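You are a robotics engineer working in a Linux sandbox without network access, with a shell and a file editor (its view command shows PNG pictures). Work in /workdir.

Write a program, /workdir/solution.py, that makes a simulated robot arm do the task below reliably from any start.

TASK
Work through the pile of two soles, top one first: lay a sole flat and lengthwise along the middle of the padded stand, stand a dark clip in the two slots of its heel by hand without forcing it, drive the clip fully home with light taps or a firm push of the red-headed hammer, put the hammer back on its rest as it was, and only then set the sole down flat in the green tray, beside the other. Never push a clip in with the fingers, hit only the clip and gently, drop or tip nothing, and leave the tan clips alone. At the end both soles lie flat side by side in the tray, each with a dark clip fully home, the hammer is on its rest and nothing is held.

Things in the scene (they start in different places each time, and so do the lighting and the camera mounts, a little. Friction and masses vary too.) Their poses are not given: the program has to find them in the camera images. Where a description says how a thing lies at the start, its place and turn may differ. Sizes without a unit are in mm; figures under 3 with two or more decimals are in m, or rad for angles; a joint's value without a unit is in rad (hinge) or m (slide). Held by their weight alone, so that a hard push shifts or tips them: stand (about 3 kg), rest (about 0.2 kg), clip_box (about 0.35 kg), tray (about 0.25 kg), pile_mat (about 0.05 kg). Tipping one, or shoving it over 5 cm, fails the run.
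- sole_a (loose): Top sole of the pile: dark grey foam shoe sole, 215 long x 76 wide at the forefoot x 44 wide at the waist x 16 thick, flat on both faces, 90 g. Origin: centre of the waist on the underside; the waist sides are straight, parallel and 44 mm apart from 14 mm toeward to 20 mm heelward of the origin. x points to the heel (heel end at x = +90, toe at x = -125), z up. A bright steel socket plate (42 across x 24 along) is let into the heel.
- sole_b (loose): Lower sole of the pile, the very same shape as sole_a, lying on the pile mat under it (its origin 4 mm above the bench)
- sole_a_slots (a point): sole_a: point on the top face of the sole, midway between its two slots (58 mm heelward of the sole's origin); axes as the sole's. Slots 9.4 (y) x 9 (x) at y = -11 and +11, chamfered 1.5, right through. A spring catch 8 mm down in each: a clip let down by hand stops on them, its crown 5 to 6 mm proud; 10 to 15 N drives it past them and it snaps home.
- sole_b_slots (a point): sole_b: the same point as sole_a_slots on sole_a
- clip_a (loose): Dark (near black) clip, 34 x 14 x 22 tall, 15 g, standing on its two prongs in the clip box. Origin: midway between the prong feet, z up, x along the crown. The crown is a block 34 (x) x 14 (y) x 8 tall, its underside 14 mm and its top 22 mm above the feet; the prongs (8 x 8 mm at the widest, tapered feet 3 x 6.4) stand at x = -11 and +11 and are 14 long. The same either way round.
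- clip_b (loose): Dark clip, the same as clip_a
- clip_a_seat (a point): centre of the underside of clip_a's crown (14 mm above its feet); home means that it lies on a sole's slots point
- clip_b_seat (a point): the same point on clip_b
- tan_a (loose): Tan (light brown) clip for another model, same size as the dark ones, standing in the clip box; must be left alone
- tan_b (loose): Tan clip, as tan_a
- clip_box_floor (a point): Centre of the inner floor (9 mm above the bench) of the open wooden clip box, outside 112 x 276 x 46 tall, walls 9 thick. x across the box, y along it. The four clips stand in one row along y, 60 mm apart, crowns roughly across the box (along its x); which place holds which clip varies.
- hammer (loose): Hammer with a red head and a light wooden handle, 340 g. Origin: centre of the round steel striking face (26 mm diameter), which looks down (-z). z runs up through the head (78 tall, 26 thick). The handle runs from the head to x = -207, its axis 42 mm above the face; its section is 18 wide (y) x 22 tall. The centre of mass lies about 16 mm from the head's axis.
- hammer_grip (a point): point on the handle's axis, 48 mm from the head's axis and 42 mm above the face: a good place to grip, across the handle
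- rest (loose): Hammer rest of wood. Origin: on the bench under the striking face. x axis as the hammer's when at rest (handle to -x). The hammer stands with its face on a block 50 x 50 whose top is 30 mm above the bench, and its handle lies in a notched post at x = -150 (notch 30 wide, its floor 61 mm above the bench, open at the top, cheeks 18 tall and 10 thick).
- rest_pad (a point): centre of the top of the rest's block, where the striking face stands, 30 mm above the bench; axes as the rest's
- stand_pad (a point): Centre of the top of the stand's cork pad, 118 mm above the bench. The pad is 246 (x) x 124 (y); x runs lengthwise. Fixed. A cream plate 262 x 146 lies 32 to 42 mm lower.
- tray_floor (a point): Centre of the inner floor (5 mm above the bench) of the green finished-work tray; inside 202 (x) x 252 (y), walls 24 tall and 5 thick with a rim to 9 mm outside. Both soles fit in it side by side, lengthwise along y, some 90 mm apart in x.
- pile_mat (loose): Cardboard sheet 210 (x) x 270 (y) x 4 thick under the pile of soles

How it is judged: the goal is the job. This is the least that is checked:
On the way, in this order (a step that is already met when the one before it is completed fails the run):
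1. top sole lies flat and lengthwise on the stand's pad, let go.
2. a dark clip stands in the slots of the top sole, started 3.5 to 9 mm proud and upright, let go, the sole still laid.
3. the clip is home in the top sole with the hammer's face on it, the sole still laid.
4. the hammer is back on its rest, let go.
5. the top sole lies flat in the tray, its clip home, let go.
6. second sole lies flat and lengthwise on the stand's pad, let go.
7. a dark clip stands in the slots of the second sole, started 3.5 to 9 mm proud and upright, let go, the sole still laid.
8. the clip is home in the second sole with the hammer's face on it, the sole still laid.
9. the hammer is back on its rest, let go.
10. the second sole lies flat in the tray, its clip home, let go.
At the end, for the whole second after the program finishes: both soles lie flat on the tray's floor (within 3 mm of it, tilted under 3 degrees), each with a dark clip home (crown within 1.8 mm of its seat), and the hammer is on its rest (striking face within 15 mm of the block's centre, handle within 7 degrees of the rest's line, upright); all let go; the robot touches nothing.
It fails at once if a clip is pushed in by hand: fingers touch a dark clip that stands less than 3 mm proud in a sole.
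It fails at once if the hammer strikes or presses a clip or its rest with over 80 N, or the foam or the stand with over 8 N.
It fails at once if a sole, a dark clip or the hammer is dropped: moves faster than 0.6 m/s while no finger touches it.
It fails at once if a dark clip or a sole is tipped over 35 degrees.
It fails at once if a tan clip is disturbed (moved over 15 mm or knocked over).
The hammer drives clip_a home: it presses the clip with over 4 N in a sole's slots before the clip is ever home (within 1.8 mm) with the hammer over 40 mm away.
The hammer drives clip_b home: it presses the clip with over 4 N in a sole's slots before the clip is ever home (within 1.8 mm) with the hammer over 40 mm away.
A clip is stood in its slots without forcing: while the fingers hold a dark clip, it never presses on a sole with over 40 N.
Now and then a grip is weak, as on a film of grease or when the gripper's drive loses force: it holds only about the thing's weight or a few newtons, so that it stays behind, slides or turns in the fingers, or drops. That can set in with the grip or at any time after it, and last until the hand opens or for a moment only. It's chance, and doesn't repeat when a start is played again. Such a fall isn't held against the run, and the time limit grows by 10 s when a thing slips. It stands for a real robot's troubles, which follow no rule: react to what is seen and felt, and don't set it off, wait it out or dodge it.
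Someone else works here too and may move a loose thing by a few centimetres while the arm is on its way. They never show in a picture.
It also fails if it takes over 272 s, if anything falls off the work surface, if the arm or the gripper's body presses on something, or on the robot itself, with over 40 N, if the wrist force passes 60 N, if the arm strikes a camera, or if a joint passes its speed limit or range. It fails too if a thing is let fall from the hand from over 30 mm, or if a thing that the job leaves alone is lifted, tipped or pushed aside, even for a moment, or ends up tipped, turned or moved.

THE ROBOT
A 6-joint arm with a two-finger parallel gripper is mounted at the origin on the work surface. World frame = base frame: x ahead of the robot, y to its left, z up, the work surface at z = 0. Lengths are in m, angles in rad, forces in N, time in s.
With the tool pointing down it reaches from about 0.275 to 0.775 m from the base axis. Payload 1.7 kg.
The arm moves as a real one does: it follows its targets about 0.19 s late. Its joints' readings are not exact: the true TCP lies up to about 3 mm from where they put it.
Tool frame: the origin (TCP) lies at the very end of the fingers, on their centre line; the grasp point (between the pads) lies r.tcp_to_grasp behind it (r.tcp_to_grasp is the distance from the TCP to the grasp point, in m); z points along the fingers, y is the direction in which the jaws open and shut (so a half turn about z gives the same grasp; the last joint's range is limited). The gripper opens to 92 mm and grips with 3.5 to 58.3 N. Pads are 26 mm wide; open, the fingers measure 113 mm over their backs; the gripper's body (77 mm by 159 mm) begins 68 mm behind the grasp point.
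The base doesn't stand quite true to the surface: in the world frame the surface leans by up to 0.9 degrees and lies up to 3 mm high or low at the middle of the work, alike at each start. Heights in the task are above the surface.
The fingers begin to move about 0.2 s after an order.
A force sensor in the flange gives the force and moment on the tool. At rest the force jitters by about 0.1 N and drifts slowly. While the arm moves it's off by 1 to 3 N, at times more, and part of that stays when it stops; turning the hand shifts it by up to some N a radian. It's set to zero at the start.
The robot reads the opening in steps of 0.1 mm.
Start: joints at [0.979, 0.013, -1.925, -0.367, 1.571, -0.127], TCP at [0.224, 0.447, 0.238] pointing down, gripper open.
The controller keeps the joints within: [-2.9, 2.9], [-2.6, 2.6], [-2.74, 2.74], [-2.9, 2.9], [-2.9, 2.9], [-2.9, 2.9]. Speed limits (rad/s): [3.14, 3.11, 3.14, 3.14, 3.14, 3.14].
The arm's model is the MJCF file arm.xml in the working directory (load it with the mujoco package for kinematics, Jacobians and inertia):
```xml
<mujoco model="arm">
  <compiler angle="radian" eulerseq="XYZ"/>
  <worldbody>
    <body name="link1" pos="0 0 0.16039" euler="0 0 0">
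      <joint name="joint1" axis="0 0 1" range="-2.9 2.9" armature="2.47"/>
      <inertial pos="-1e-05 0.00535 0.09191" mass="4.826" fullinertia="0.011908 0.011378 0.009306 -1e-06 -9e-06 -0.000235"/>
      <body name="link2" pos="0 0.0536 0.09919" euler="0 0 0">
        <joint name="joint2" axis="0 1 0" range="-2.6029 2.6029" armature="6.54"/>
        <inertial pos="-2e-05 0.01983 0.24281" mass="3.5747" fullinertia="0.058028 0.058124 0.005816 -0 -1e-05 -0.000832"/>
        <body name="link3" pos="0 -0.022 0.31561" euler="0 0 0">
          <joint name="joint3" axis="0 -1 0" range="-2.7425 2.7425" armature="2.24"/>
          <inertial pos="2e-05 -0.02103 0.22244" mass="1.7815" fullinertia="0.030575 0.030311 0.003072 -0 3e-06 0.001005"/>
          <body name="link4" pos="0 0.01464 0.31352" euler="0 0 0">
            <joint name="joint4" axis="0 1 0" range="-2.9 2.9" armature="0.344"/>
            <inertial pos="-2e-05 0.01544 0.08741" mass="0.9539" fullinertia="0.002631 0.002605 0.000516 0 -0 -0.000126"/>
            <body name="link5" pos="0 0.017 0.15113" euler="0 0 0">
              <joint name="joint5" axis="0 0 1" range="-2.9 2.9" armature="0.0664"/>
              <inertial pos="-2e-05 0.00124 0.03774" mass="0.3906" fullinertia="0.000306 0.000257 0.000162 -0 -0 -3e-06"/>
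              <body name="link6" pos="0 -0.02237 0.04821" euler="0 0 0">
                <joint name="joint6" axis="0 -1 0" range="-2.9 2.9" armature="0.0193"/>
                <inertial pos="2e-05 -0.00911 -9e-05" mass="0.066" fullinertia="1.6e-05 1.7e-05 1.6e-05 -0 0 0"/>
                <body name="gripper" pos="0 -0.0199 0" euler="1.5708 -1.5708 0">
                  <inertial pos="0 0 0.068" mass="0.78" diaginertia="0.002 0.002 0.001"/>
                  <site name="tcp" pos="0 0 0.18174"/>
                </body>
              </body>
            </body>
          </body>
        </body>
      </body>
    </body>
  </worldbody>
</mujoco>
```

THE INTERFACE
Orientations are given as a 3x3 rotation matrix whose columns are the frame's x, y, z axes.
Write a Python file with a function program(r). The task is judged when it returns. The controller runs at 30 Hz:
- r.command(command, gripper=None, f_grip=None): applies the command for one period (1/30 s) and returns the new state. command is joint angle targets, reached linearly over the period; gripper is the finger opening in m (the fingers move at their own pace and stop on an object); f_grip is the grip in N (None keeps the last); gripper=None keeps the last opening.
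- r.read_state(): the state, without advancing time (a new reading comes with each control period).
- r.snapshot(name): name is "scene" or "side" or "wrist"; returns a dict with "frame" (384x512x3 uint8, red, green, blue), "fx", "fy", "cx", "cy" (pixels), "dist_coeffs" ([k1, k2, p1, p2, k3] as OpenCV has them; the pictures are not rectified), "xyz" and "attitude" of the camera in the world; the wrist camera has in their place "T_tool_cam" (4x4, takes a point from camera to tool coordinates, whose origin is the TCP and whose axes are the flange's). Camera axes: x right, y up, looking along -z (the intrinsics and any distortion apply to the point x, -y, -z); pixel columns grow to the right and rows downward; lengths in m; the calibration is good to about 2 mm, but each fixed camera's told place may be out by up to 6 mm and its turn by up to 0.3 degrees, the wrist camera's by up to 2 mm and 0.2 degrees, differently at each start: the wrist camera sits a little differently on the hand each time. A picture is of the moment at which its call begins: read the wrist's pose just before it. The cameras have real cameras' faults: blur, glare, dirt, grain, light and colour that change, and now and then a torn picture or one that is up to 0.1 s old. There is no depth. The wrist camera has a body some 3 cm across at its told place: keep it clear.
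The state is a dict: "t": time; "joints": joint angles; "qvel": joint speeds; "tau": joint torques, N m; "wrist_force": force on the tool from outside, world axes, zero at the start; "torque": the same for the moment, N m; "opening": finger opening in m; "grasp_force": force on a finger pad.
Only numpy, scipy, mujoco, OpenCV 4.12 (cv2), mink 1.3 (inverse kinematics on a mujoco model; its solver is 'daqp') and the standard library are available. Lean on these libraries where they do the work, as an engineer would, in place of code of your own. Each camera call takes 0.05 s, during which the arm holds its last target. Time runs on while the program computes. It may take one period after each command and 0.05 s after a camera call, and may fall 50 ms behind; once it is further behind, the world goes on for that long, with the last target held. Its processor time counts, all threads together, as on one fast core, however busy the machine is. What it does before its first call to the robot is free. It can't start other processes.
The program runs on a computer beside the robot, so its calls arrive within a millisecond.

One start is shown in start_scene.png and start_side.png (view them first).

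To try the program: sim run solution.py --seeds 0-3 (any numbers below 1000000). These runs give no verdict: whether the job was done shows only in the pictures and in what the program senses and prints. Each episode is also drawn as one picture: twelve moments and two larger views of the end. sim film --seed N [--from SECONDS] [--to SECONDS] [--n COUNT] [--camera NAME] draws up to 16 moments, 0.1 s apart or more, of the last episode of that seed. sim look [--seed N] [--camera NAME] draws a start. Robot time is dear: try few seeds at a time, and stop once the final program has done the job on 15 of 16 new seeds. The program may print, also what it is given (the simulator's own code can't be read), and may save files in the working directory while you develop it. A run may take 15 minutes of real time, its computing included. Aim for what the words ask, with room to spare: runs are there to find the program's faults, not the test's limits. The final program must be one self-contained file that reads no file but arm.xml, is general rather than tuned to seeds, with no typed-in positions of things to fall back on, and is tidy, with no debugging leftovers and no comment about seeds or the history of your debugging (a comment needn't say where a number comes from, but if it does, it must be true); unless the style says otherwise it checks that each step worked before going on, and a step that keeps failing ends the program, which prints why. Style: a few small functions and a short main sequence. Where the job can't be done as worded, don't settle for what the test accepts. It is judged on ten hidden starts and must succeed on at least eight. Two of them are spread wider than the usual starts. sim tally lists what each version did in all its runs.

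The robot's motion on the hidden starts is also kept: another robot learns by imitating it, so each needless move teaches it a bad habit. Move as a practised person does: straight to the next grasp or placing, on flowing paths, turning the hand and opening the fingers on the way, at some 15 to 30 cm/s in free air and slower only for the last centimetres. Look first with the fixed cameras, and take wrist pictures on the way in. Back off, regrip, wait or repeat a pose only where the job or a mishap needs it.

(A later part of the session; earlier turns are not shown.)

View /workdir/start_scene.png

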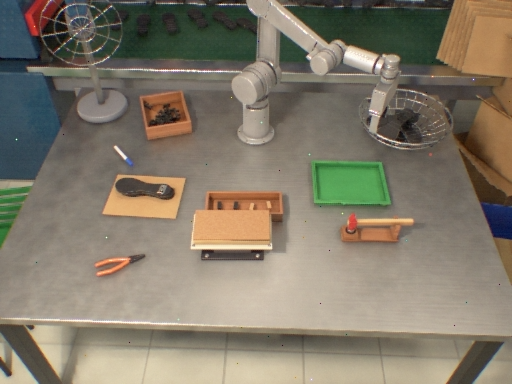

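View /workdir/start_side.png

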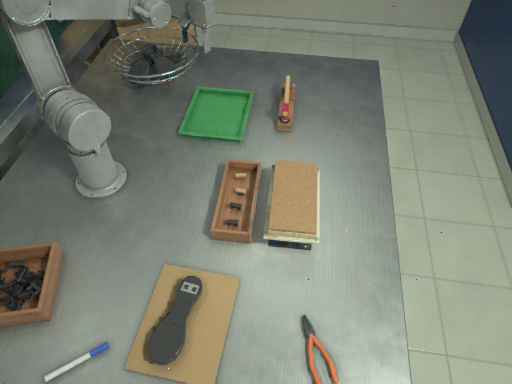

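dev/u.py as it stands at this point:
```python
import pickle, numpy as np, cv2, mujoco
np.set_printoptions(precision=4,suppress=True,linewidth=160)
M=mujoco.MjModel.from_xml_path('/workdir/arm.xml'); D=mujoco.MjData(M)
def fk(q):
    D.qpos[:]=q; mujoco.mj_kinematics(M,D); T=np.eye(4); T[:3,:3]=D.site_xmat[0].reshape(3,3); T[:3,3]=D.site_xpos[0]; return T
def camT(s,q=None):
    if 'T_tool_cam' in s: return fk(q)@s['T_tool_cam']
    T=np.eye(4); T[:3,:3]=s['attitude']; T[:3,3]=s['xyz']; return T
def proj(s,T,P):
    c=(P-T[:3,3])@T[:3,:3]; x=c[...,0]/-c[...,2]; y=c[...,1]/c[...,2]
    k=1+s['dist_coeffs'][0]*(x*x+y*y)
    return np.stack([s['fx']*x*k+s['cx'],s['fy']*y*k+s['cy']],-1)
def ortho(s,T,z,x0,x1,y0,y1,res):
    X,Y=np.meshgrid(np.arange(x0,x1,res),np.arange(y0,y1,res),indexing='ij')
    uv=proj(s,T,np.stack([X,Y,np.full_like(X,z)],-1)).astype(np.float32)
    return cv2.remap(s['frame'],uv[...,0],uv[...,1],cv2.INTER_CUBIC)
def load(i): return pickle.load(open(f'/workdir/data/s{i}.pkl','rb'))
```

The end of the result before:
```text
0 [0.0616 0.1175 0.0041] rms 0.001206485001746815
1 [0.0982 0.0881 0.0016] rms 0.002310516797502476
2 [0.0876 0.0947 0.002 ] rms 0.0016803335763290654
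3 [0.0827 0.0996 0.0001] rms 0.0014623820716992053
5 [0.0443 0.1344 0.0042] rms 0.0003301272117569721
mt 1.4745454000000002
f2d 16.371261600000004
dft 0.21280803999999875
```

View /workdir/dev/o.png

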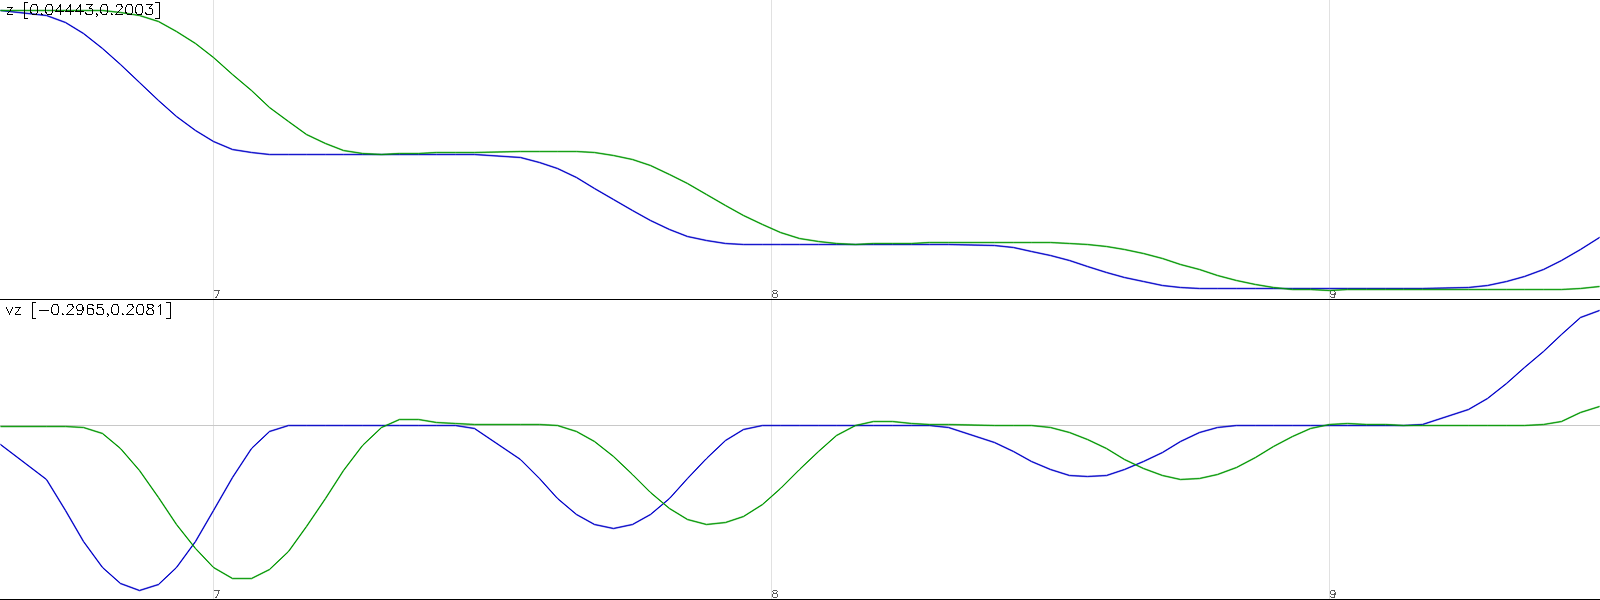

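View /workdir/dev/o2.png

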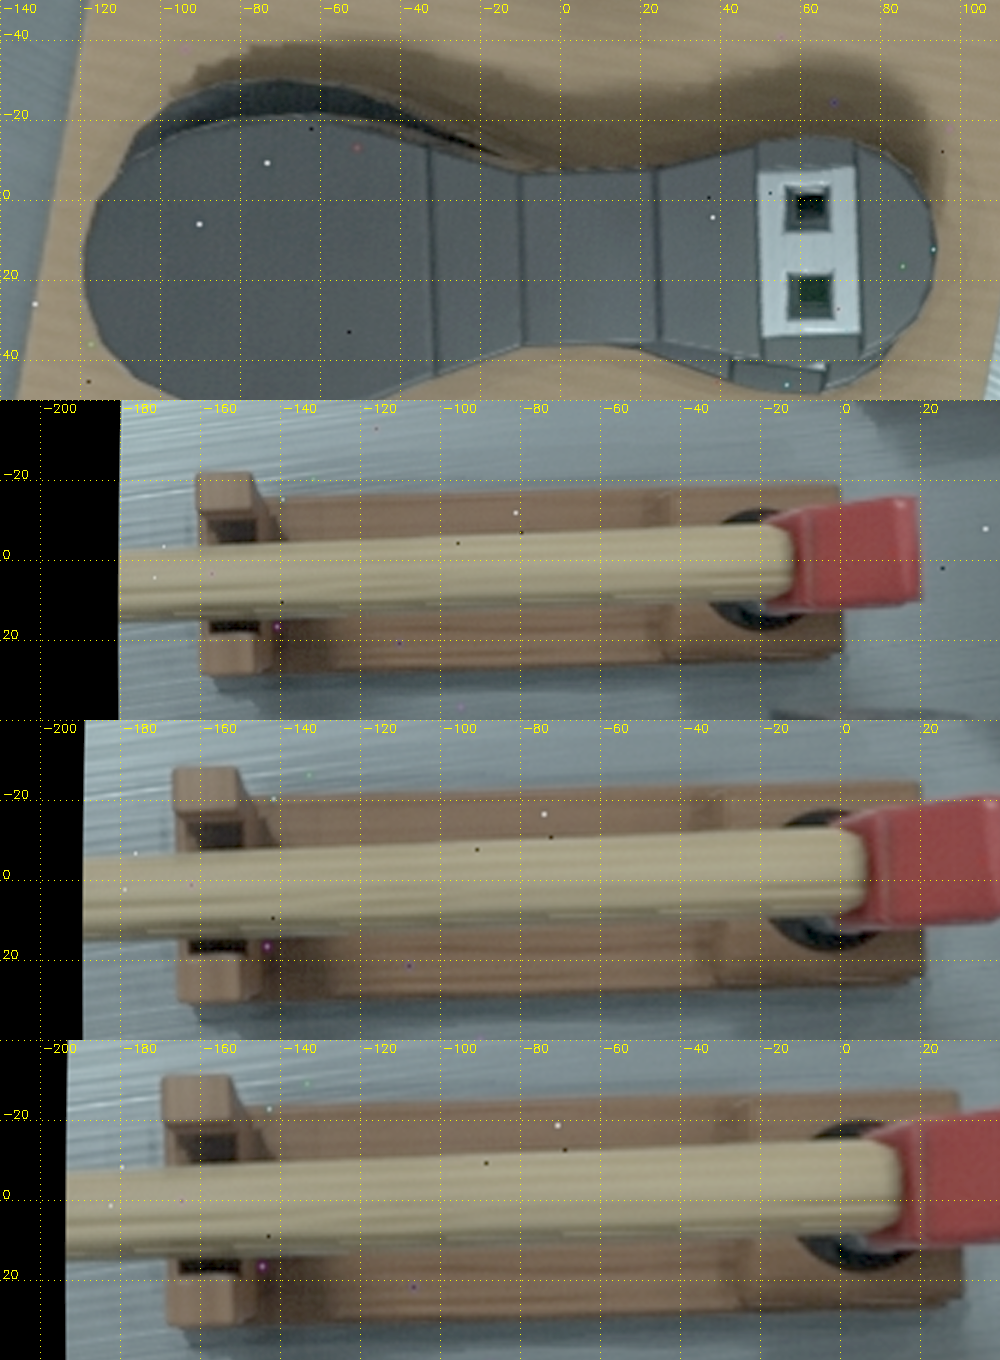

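```bash
cd /workdir/dev && cat > p1_vision.py <<'E'
"""Fit a dark clip into each of two soles with a hammer and lay both in the tray.

A pose is (x, y, z, yaw, pitch) in the bench frame: metres and radians, z above the bench.
"""
from dataclasses import dataclass

import cv2
import mink
import mujoco
import numpy as np
from numpy.lib.stride_tricks import sliding_window_view
from scipy.ndimage import maximum_filter
from scipy.spatial.transform import Rotation

cv2.setNumThreads(1)
MODEL = mujoco.MjModel.from_xml_path("arm.xml")
X, Y, Z, YAW, PITCH = range(5)

# The bench as the arm feels it, measured by touch: its lean and height in the base frame.
BENCH = np.eye(4)
BENCH[:3, :3] = Rotation.from_rotvec([-0.004, -0.012, 0]).as_matrix()
BENCH[2, 3] = -0.0056
TO_BENCH = np.linalg.inv(BENCH)


# ---------------------------------------------------------------- poses and shapes

def pose(x=0.0, y=0.0, z=0.0, yaw=0.0, pitch=0.0):
    return np.array([x, y, z, yaw, pitch], float)


def placed(frame, points):
    """Points given in a frame, in the coordinates that the frame is given in."""
    c, s, cp, sp = np.cos(frame[YAW]), np.sin(frame[YAW]), np.cos(frame[PITCH]), np.sin(frame[PITCH])
    return frame[:3] + points @ np.array([[c * cp, s * cp, -sp], [-s, c, 0], [c * sp, s * sp, cp]])


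def compose(a, b):
    return np.r_[placed(a, b[:3]), a[3:] + b[3:]]


def relative(a, b):
    """Pose b as seen from the level pose a."""
    return compose(pose(yaw=-a[YAW]), np.r_[b[:3] - a[:3], b[3:]])


def block(length, width, *heights, x=0, y=0):
    """Corners of a box, or of a level rectangle if only one height is given; sizes in mm."""
    corners = [(-1, -1), (1, -1), (1, 1), (-1, 1)]
    return np.array([(x + i * length / 2, y + j * width / 2, z) for z in heights for i, j in corners]) / 1000


def mirrored(half, height):
    """A level outline from its half at y > 0; sizes in mm."""
    return np.array([(x, -y, height) for x, y in half] + [(x, y, height) for x, y in half[::-1]]) / 1000


# A shape is a list of (colour, corners). The colour holds weights of log R, G and B whose
# sum is higher inside the part than around it.
BRIGHT, DARK, DARK_GREY = (0.3, 0.4, 0.3), (-0.3, -0.4, -0.3), (-1.3, 0, 0.6)
WOOD, CORK, GREEN, RED, PALE = (1, 0, -1), (2, -1.5, -0.5), (-0.5, 1, -0.5), (1, -1.5, 0.5), (-0.5, 1.7, -0.7)
SOLE_OUTLINE = mirrored([(-124, 5), (-119, 16), (-110, 26), (-97, 33.5), (-76, 37.5), (-55, 35), (-36, 29),
                         (-14, 22), (20, 22), (46, 27), (58, 28), (70, 26), (80, 20), (88, 8)], 16)
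PLATE = block(24, 42, 16, x=58)
SLOT_HOLES = [(DARK, block(11.5, 11.9, 16, x=58, y=y)) for y in (-11, 11)]
SOLE = [(DARK_GREY, SOLE_OUTLINE), (BRIGHT, PLATE)]
CLIP = [(DARK_GREY, block(34, 14, 14, 22))]
HAMMER = [(RED, np.vstack([block(26, 26, 22, 56), block(6, 26, 78)])), (PALE, block(194, 18, 38, 46, x=-110))]
REST = [(WOOD, block(196, 56, 0, 10, x=-70))]
PAD = [(CORK, block(246, 124, -10, 0))]
BOX = [(WOOD, block(112, 276, -9, 37))]
TRAY = [(GREEN, block(220, 270, -2, 23))]


# ---------------------------------------------------------------- vision

class View:
    """One picture with the camera's pose in the bench frame."""

    def __init__(self, shot, camera):
        self.log = cv2.LUT(cv2.medianBlur(shot["frame"], 3), np.log(np.arange(256, dtype=np.float32) + 10))
        self.lens = shot
        self.eye, self.axes = camera[:3, 3], camera[:3, :3] * [1, -1, -1]
        self.clear = np.ones(self.log.shape[:2], np.float32)

    def pixels(self, points):
        lens, local = self.lens, np.float32(points - self.eye) @ np.float32(self.axes)
        u, v = (local[..., i] / np.maximum(local[..., 2], 0.01) for i in (0, 1))
        k1, k2, p1, p2, k3 = map(float, lens["dist_coeffs"])
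        r2 = u * u + v * v
        radial = 1 + r2 * (k1 + r2 * (k2 + r2 * k3)) + 2 * (p2 * u + p1 * v)
        return np.stack([lens["fx"] * (u * radial + p2 * r2) + lens["cx"],
                         lens["fy"] * (v * radial + p1 * r2) + lens["cy"]], -1).astype(np.float32)

    def hide(self, corners):
        cv2.fillConvexPoly(self.clear, cv2.convexHull(self.pixels(corners)).astype(np.int32), 0)

    def sample(self, points):
        """Log colour at a 2-D array of points, and whether each is in sight."""
        at = self.pixels(points)
        return (cv2.remap(self.log, at, None, cv2.INTER_LINEAR, borderMode=cv2.BORDER_REPLICATE),
                cv2.remap(self.clear, at, None, cv2.INTER_NEAREST))

    def on_plane(self, points, z):
        """Where the sight lines through the points meet the level plane at z, as x + iy."""
        rays = points - self.eye
        return (self.eye[:2] + rays[:, :2] * (z - self.eye[Z]) / rays[:, 2:]) @ [1, 1j]

    def silhouette(self, corners, at, count):
        """Points (in the part's own frame) along a part's outline, and their outward normals as x + iy."""
        flat = self.on_plane(placed(at, corners), at[Z])
        if np.ptp(corners[:, Z]) > 0:
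            hull = cv2.convexHull(np.float32([flat.real, flat.imag]).T, returnPoints=False).ravel()
            corners, flat = corners[hull], flat[hull]
        sides = np.roll(flat, -1) - flat
        ends = np.cumsum(abs(sides))
        along = (np.arange(count) + 0.5) / count * ends[-1]
        i = np.searchsorted(ends, along)
        back = ((ends[i] - along) / abs(sides[i]))[:, None]
        return corners[i] * back + np.roll(corners, -1, 0)[i] * (1 - back), -1j * sides[i] / abs(sides[i])


def search(views, shape, guess, reach, step, turns):
    """The pose on a grid around the guess whose outline best follows the edges, and its score (0 to 1)."""
    nx, ny = np.ceil(np.broadcast_to(reach, 2) / step).astype(int)
    z, total = guess[Z] + shape[0][1][:, Z].max(), 0
    for view in views:
        outlines = []
        for colour, corners in shape:
            for k, turn in enumerate(turns):
                at = guess + pose(yaw=turn)
                points, normals = view.silhouette(corners, at, 40)
                cells = (view.on_plane(placed(at, points), z) - complex(*guess[:2])) / step
                outlines.append((k, colour, np.rint([cells.real, cells.imag]).astype(int), normals))
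        cells = np.hstack([outline[2] for outline in outlines])
        low, high = cells.min(1) - 2, cells.max(1) + 2
        xs, ys = np.mgrid[low[0] - nx:high[0] + nx + 1, low[1] - ny:high[1] + ny + 1] * step
        plan, clear = view.sample(np.dstack([xs + guess[X], ys + guess[Y], np.full(xs.shape, z)]))
        windows = {}
        for colour, _ in shape:
            gx, gy = np.gradient(cv2.GaussianBlur(plan @ np.float32(colour), (0, 0), 0.8))
            edges = (gx + 1j * gy) * (clear / np.sqrt(gx * gx + gy * gy + 0.05 ** 2))
            windows[colour] = sliding_window_view(edges, (2 * nx + 1, 2 * ny + 1))
        scores = np.zeros((len(turns), 2 * nx + 1, 2 * ny + 1), np.float32)
        for k, colour, (i, j), normals in outlines:
            scores[k] -= np.tensordot(np.complex64(normals.conj()), windows[colour][i - low[0], j - low[1]], 1).real / 40
        total = total + (maximum_filter(scores, (1, 2, 2)) if len(views) > 1 else scores)
    k, i, j = np.unravel_index(total.argmax(), total.shape)
    return guess + pose((i - nx) * step, (j - ny) * step, 0, turns[k]), total.max() / len(views) / len(shape)


def refine(view, shape, at, band, free=(X, Y, YAW)):
    """Fit the outline to the edges within a band; returns the pose and the share of the outline that fits."""
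    at, free = at.copy(), list(free)
    pixel = np.linalg.norm(view.eye - at[:3]) / view.lens["fx"]
    for width in np.maximum(band * np.array([1, 0.7, 0.4, 0.25]), 3 * pixel):
        offsets, found = np.linspace(-width, width, 15), []
        for colour, corners in shape:
            points, normals = view.silhouette(corners, at, int(24 + 300 * np.ptp(corners, axis=0).max()))
            world, out = placed(at, points), np.c_[normals.real, normals.imag, 0 * normals.real]
            colours, clear = view.sample(world[:, None] + offsets[:, None] * out[:, None])
            drop = -np.gradient(colours @ np.float32(colour), axis=1).clip(None, 0)
            peak = (drop * (1 - 0.5 * (offsets / width) ** 2)).argmax(1)
            near = drop ** 2 * (abs(np.arange(15) - peak[:, None]) <= 2) + 1e-12
            contrast = np.sqrt(near).sum(1)
            out[:, Z] = (out * (world - view.eye)).sum(1) / (view.eye[Z] - world[:, Z])
            slopes = [((placed(at + 1e-4 * np.eye(5)[i], points) - world) * out).sum(1) / 1e-4 for i in free]
            found.append(np.c_[near @ offsets / near.sum(1), contrast ** 2 / (contrast ** 2 + 0.1 ** 2),
                               clear.min(1), np.transpose(slopes)])
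        found = np.vstack(found)
        gaps, strength, seen, slopes = *found[:, :3].T, found[:, 3:]
        change, damping = np.zeros(len(free)), np.diag(np.array([0.3, 0.3, 0.03, 1e-4, 1e-4])[free])
        for scale in (1, 0.5, 0.25):
            weights = seen * strength / (1 + ((gaps - slopes @ change) / (scale * width)) ** 2) ** 2
            change = np.linalg.solve(slopes.T * weights @ slopes + damping, slopes.T @ (weights * gaps))
        at[free] += change
    fits = seen * strength * (abs(gaps - slopes @ change) < max(1.5 * pixel, 0.0012))
    return at, fits.sum() / max(seen.sum(), 0.5 * len(seen))

E
cat > t1.py <<'E'
import os,time,pickle; os.chdir('/workdir'); import sys; sys.path.insert(0,'dev')
from u import *; from p1_vision import *
def draw(im,v,shape,at,k=1,col=(0,255,255)):
    for c,cor in shape:
        p,_=v.silhouette(cor,at,80)
        for u in v.pixels(placed(at,p)): cv2.circle(im,tuple(int(round(x)) for x in (u+.5)*k-.5),0 if k<2 else 1,col,-1)
if __name__=='__main__':
  rows=[]
  for i in range(14):
    d=load(i); V=[View(d[c],TO_BENCH@camT(d[c])) for c in('scene','side')]; ims=[d[c]['frame'].copy() for c in('scene','side')]
    t=time.process_time(); txt=f'{i:2d}'
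    for nm,m,z,span in(('so',SOLE,.020,360),('pad',PAD,.118,180),('box',BOX,.009,180),('tr',TRAY,.005,180),('ham',HAMMER+[(c,k-[0,0,.03]) for c,k in REST],.03,360)):
        p,s=search(V,m,pose(.5,0,z),(.3,.6),.009,np.radians(np.arange(0,span,10)))
        R=[refine(v,m,search([v],m,p,.02,.004,np.radians([-6,-3,0,3,6]))[0],.008) for v in V]
        q=np.mean([r[0] for r in R],0)
        txt+=f' |{nm} {q[0]:.3f} {q[1]:6.3f} {np.degrees(q[3]):3.0f} s{s:.2f} q{R[0][1]:.1f},{R[1][1]:.1f} d{1000*(R[0][0]-R[1][0])[0]:3.0f},{1000*(R[0][0]-R[1][0])[1]:3.0f}'
        for im,v,r in zip(ims,V,R): draw(im,v,m,r[0])
    print(txt,'%.2f'%(time.process_time()-t)); rows.append(np.vstack([ims[0][130:300,110:420],ims[1][50:,100:410]]))
  cv2.imwrite('dev/o.png',np.vstack([np.hstack(rows[:6]),np.hstack(rows[8:])])[...,::-1])
E
OMP_NUM_THREADS=1 OPENBLAS_NUM_THREADS=1 python3 t1.py
```

View /workdir/dev/o.png

```text
 0 |so 0.520 -0.367  87 s0.72 q0.7,0.7 d -8,  3 |pad 0.643 -0.026  83 s0.74 q0.5,0.8 d  7,  5 |box 0.451  0.012  -3 s0.74 q0.5,0.8 d -3,  3 |tr 0.349  0.421  -4 s0.84 q0.6,0.7 d-13,  8 |ham 0.585  0.170 274 s0.53 q0.5,0.6 d-11,  5 0.48
 1 |so 0.346  0.318  74 s0.62 q0.6,0.5 d 17,  5 |pad 0.633 -0.085  94 s0.73 q0.6,0.8 d  6,  5 |box 0.464 -0.047   2 s0.77 q0.5,0.8 d 14,  6 |tr 0.446 -0.379   4 s0.85 q0.8,0.9 d  5,  6 |ham 0.571  0.132 278 s0.57 q0.5,0.7 d  4, 13 0.43
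 2 |so 0.514 -0.315  83 s0.74 q0.6,0.7 d  1,  6 |pad 0.658 -0.023  88 s0.67 q0.6,0.8 d 12,  5 |box 0.436 -0.001  -1 s0.85 q0.5,0.9 d-19,  6 |tr 0.322  0.307  -3 s0.90 q0.6,0.7 d -4, 11 |ham 0.550  0.174 267 s0.69 q0.7,0.6 d -4, 11 0.42
 3 |so 0.324  0.295  92 s0.61 q0.6,0.6 d  5,  6 |pad 0.655 -0.031  83 s0.72 q0.6,0.8 d 18, -1 |box 0.464 -0.025   2 s0.76 q0.5,0.8 d 13, -2 |tr 0.468 -0.334   1 s0.92 q0.9,0.7 d  4, -1 |ham 0.683  0.184 274 s0.58 q0.7,0.6 d  4, 11 0.41
 4 |so 0.399 -0.343 110 s0.63 q0.4,0.7 d  8,  5 |pad 0.685 -0.072  93 s0.86 q0.6,0.8 d -0,  4 |box 0.475 -0.032   4 s0.64 q0.3,0.9 d  3, -0 |tr 0.332  0.293  -4 s0.88 q0.7,0.7 d -6,  2 |ham 0.536  0.214 271 s0.65 q0.6,0.7 d -7,  3 0.42
 5 |so 0.383  0.412  96 s0.58 q0.6,0.6 d  2, -3 |pad 0.692 -0.020  91 s0.72 q0.6,0.8 d 18, -5 |box 0.474 -0.006  -1 s0.80 q0.4,0.6 d-10, -4 |tr 0.440 -0.420  -2 s0.80 q0.8,0.6 d -6, -8 |ham 0.649  0.217 274 s0.58 q0.5,0.7 d -0, -0 0.41
 6 |so 0.418 -0.296  92 s0.71 q0.5,0.6 d  9, -5 |pad 0.666  0.038  92 s0.81 q0.6,0.8 d -1, -5 |box 0.488  0.036   1 s0.78 q0.4,0.9 d  9,-11 |tr 0.348  0.426  -2 s0.90 q0.6,0.8 d  1, -1 |ham 0.572  0.286 274 s0.58 q0.5,0.7 d -2,  2 0.46
 7 |so 0.349  0.359 116 s0.59 q0.5,0.6 d  0,  8 |pad 0.689 -0.080  85 s0.68 q0.6,0.8 d 15,  0 |box 0.487 -0.066  -4 s0.75 q0.5,0.8 d  6,  2 |tr 0.383 -0.394  -3 s0.90 q0.9,0.7 d-10,  2 |ham 0.638  0.143 265 s0.68 q0.6,0.7 d  1,  5 0.46
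 8 |so 0.434 -0.412  63 s0.63 q0.6,0.6 d  2, 10 |pad 0.683 -0.076  96 s0.63 q0.5,0.8 d 27, 11 |box 0.487 -0.062  -3 s0.76 q0.5,0.7 d 25,  6 |tr 0.320  0.298   2 s0.91 q0.8,0.8 d 13,  6 |ham 0.617  0.118 264 s0.65 q0.5,0.7 d 11, 11 0.44
 9 |so 0.440  0.363  93 s0.66 q0.6,0.6 d 11,  4 |pad 0.716  0.000  87 s0.68 q0.6,0.8 d  5,  4 |box 0.504  0.044  -0 s0.70 q0.5,0.6 d  1,-25 |tr 0.504 -0.278   3 s0.86 q0.7,0.6 d -0,  1 |ham 0.660  0.230 280 s0.48 q0.4,0.6 d  2,-24 0.49
10 |so 0.500 -0.279  92 s0.66 q0.6,0.5 d  7, -1 |pad 0.702 -0.029  86 s0.61 q0.5,0.8 d 24, -2 |box 0.507  0.005   3 s0.71 q0.6,0.8 d 20, -3 |tr 0.390  0.408  -4 s0.80 q0.6,0.7 d 11,-11 |ham 0.649  0.175 272 s0.52 q0.4,0.7 d  8,-33 0.41
11 |so 0.479 -0.300 115 s0.63 q0.5,0.7 d  6, -0 |pad 0.659  0.037  97 s0.65 q0.5,0.8 d 10, -4 |box 0.453  0.036  -4 s0.83 q0.5,0.9 d  5, -6 |tr 0.474  0.422  -5 s0.88 q0.6,0.8 d -3, -8 |ham 0.642  0.229 271 s0.54 q0.5,0.6 d -4,-39 0.54
12 |so 0.493  0.431  64 s0.53 q0.6,0.6 d 20, -1 |pad 0.704 -0.005  94 s0.76 q0.4,0.9 d 23, -3 |box 0.493  0.036   4 s0.78 q0.5,0.9 d 25, -2 |tr 0.518 -0.279  -3 s0.90 q0.8,0.6 d  9, -3 |ham 0.642  0.246 266 s0.57 q0.5,0.7 d 21, -2 0.52
13 |so 0.436  0.338  87 s0.62 q0.6,0.6 d 26, -4 |pad 0.641 -0.078  86 s0.66 q0.6,0.6 d 21,  1 |box 0.449 -0.082   2 s0.66 q0.6,0.7 d 17,  1 |tr 0.470 -0.402  -2 s0.77 q0.7,0.5 d 10, -1 |ham 0.680  0.195 275 s0.47 q0.5,0.5 d  7,-26 0.52
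```

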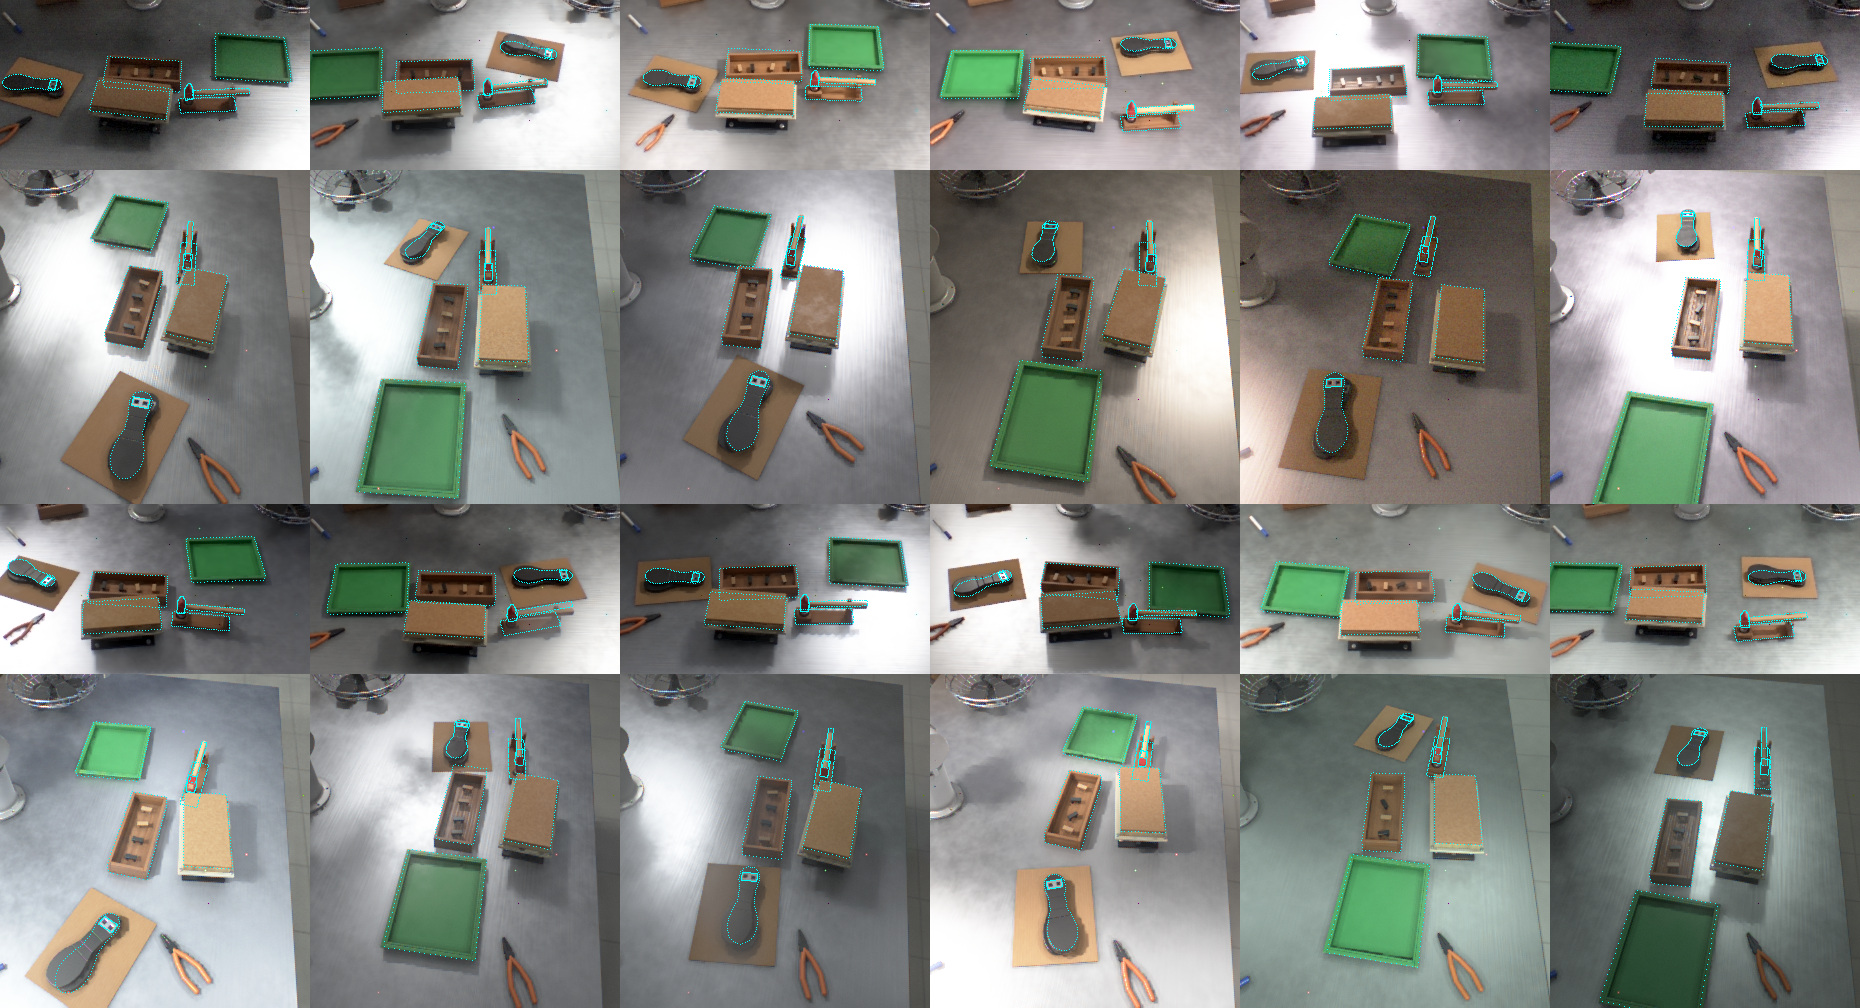

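```bash
cd /workdir/dev && cat > t2.py <<'E'
from t1 import *
C=pickle.load(open('dev/coarse.pkl','rb'))
def wview(sh):
    T=TO_BENCH@fk(sh[2]); v=View(sh[4],T@sh[4]['T_tool_cam'])
    for side in(-1,1):
        y=side*(sh[3]*500+5.5); pts=np.vstack([block(30,15,2,y=y),block(36,24,-85,y=y+4*side)])
        v.hide(pts@T[:3,:3].T+T[:3,3])
    return v,T
ims=[]
for i in(0,1):
    log,shots=pickle.load(open(f'data/ex{i}.pkl','rb'))
    for sh in shots:
        tag=sh[0].split('_')[0]; g=C[i,tag]; t=time.process_time(); v,T=wview(sh)
        if np.linalg.norm(T[:2,3]-g[:2])>.13: continue
        m,z,step,turns,reach={'sole':(SOLE+SLOT_HOLES,.02,.003,np.arange(-12,13,4),.05),'pad':(PAD,.118,.004,np.arange(-6,7,3),.03),'box':(CLIP,.009,.0025,np.arange(-90,90,10),(.03,.11)),'ham':(HAMMER,.03,.003,np.arange(-9,10,3),.05),'tray':(TRAY,.005,.004,np.arange(-6,7,3),.05)}[tag]
        p,s=search([v],m,pose(g[0],g[1],z,g[3]),reach,step,np.radians(turns)); t1=time.process_time()
        q,f=refine(v,m,p,.005); t2=time.process_time(); q2,f2=refine(v,m,q,.003,(X,Y,Z,YAW))
        print(i,'%-8s'%sh[0],'z%.3f'%T[2,3],'s%.2f f%.2f'%(s,f),(q*[1e3,1e3,1e3,57.3,1])[:4].round(1),'free z',(q2*[1e3,1e3,1e3,57.3,1])[:4].round(1),'%.2f'%f2,'ms %.0f %.0f'%((t1-t)*1e3,(t2-t1)*1e3))
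        im=sh[4]['frame'].copy(); im[v.clear==0]//=2; draw(im,v,m,q,col=(255,0,255))
        if '_' not in sh[0] and i==0 or (i==1 and T[2,3]<.13 and tag!='box'): ims.append(im)
cv2.imwrite('dev/o.png',np.vstack([np.hstack(ims[k*4:k*4+4]) for k in range(5)])[...,::-1])
E
export OMP_NUM_THREADS=1 OPENBLAS_NUM_THREADS=1; python3 t2.py
```

View /workdir/dev/o.png

```text
0 sole_mv  z0.221 s0.72 f0.71 [ 527.9 -367.7   20.    86.8] free z [ 527.8 -368.2   19.    86.6] 0.69 ms 14 13
0 sole_mv  z0.221 s0.71 f0.62 [ 528.1 -368.8   20.    87.1] free z [ 528.2 -368.2   22.    87.1] 0.66 ms 20 14
0 sole_mv  z0.220 s0.74 f0.66 [ 528.3 -369.    20.    87.6] free z [ 528.2 -368.5   23.1   87.3] 0.67 ms 13 10
0 sole_mv  z0.218 s0.73 f0.64 [ 528.3 -369.    20.    87.7] free z [ 528.3 -368.6   23.9   87.4] 0.67 ms 9 11
0 sole     z0.198 s0.74 f0.63 [ 528.3 -369.1   20.    87.7] free z [ 528.3 -368.8   23.4   87.4] 0.67 ms 10 15
0 sole     z0.119 s0.74 f0.64 [ 528.5 -369.4   20.    87.5] free z [ 528.7 -369.1   22.7   87.3] 0.68 ms 14 17
0 sole     z0.069 s0.70 f0.73 [ 528.7 -369.5   20.    87.4] free z [ 528.9 -369.4   21.5   87.4] 0.71 ms 21 14
0 sole     z0.043 s0.69 f0.73 [ 528.8 -369.5   20.    87.4] free z [ 529.1 -369.5   21.3   87.4] 0.67 ms 17 12
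0 pad      z0.218 s0.55 f0.47 [642.4 -26.3 118.   83.2] free z [642.5 -25.9 115.8  83.4] 0.57 ms 10 5
0 pad      z0.159 s0.36 f0.48 [644.4  -8.4 118.   83.1] free z [644.4  -8.7 117.6  83.1] 0.47 ms 4 4
0 box_mv   z0.218 s0.88 f0.76 [453.6  41.2   9.   -5.9] free z [453.3  41.4   8.3  -5.6] 0.76 ms 9 4
0 box_mv   z0.220 s0.91 f0.90 [452.1 -78.    9.   -6.6] free z [449.6 -79.1   0.4  -6.9] 0.88 ms 8 4
0 box      z0.182 s0.92 f0.86 [452.1 -77.9   9.   -7.2] free z [450.4 -78.6   3.6  -7.4] 0.83 ms 12 3
0 box      z0.111 s0.91 f0.84 [452.1 -78.3   9.   -6.8] free z [450.5 -79.    4.6  -6.8] 0.82 ms 7 3
0 box      z0.061 s0.91 f0.74 [452.5 -78.4   9.   -7.8] free z [450.8 -79.4   5.   -7.7] 0.83 ms 20 4
0 box      z0.061 s0.89 f0.69 [453.8  42.    9.   -4.5] free z [453.7  42.3   8.5  -3.6] 0.69 ms 9 4
0 ham      z0.220 s0.74 f0.55 [594.  171.3  30.  272.5] free z [594.1 168.4  24.5 272.7] 0.57 ms 7 8
0 ham      z0.171 s0.73 f0.54 [594.3 171.4  30.  272.5] free z [594.4 168.4  25.3 272.6] 0.57 ms 13 8
0 ham      z0.125 s0.73 f0.55 [594.4 170.8  30.  272.4] free z [594.7 167.1  25.4 272.6] 0.60 ms 7 8
0 tray     z0.204 s0.74 f0.27 [364.9 422.6   5.  174.4] free z [365.3 424.7  -4.9 176.1] 0.79 ms 15 5
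0 tray     z0.124 s0.59 f0.55 [361.3 409.6   5.  175.8] free z [361.8 409.8   3.7 175.9] 0.56 ms 11 5
1 sole_mv  z0.222 s0.77 f0.77 [323.3 328.7  20.   61.3] free z [323.1 329.8  24.5  61.9] 0.78 ms 9 10
1 sole_mv  z0.222 s0.77 f0.73 [323.5 327.8  20.   61.7] free z [323.7 328.   22.2  61.7] 0.74 ms 9 10
1 sole     z0.203 s0.78 f0.71 [323.5 327.7  20.   62.1] free z [324.  327.7  23.2  62.2] 0.75 ms 9 10
1 sole     z0.124 s0.77 f0.59 [326.  326.6  20.   64.5] free z [324.5 327.4  22.6  62.3] 0.73 ms 9 10
1 sole     z0.074 s0.76 f0.61 [327.6 326.   20.   66. ] free z [327.7 326.3  22.7  65.5] 0.63 ms 9 10
1 sole     z0.048 s0.73 f0.66 [327.7 326.2  20.   65.7] free z [328.1 326.2  21.8  65.7] 0.65 ms 9 10
1 pad      z0.218 s0.68 f0.85 [628.4 -83.7 118.   94.3] free z [628.1 -83.5 116.8  94.2] 0.92 ms 3 4
1 pad      z0.159 s0.46 f0.74 [627.7 -71.4 118.   94.3] free z [627.7 -72.  117.6  94.4] 0.73 ms 3 4
1 box_mv   z0.218 s0.90 f0.73 [ 456.  -126.3    9.    14.7] free z [ 454.5 -127.     6.    13.3] 0.75 ms 7 3
1 box_mv   z0.219 s0.80 f0.52 [475.2 -26.4   9.    7.2] free z [474.8 -26.1   7.1   7.1] 0.51 ms 7 3
1 box_mv   z0.219 s0.87 f0.88 [ 456.  -124.7    9.    12.5] free z [ 455.2 -125.     5.8   12.8] 0.87 ms 7 5
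1 box      z0.181 s0.89 f0.90 [ 456.  -124.4    9.    12.4] free z [ 455.3 -124.7    6.6   12.3] 0.90 ms 12 6
1 box      z0.111 s0.83 f0.47 [476.  -25.5   9.   -9.9] free z [475.5 -25.1   7.6  -9.9] 0.48 ms 13 5
1 box      z0.061 s0.78 f0.54 [471.5  30.2   9.   -8.9] free z [471.4  31.6   6.3  -8.6] 0.51 ms 13 5
1 box      z0.060 s0.91 f0.77 [ 457.3 -123.9    9.    11. ] free z [ 456.2 -124.9    6.9   11.1] 0.79 ms 12 5
1 ham      z0.220 s0.77 f0.60 [567.3 138.1  30.  276. ] free z [567.4 135.1  23.4 276.2] 0.64 ms 6 6
1 ham      z0.171 s0.75 f0.56 [567.6 136.8  30.  276. ] free z [567.5 136.2  26.5 276.1] 0.62 ms 6 7
1 ham      z0.125 s0.71 f0.56 [567.4 138.2  30.  275.8] free z [567.6 137.4  28.8 276. ] 0.58 ms 7 7
1 tray     z0.199 s0.78 f0.54 [ 437.9 -376.7    5.     4.6] free z [ 437.3 -376.5    3.7    4.6] 0.55 ms 4 5
1 tray     z0.120 s0.56 f0.47 [ 446.1 -389.9    5.     4.5] free z [ 446.7 -389.5    3.     4.5] 0.50 ms 4 5
```

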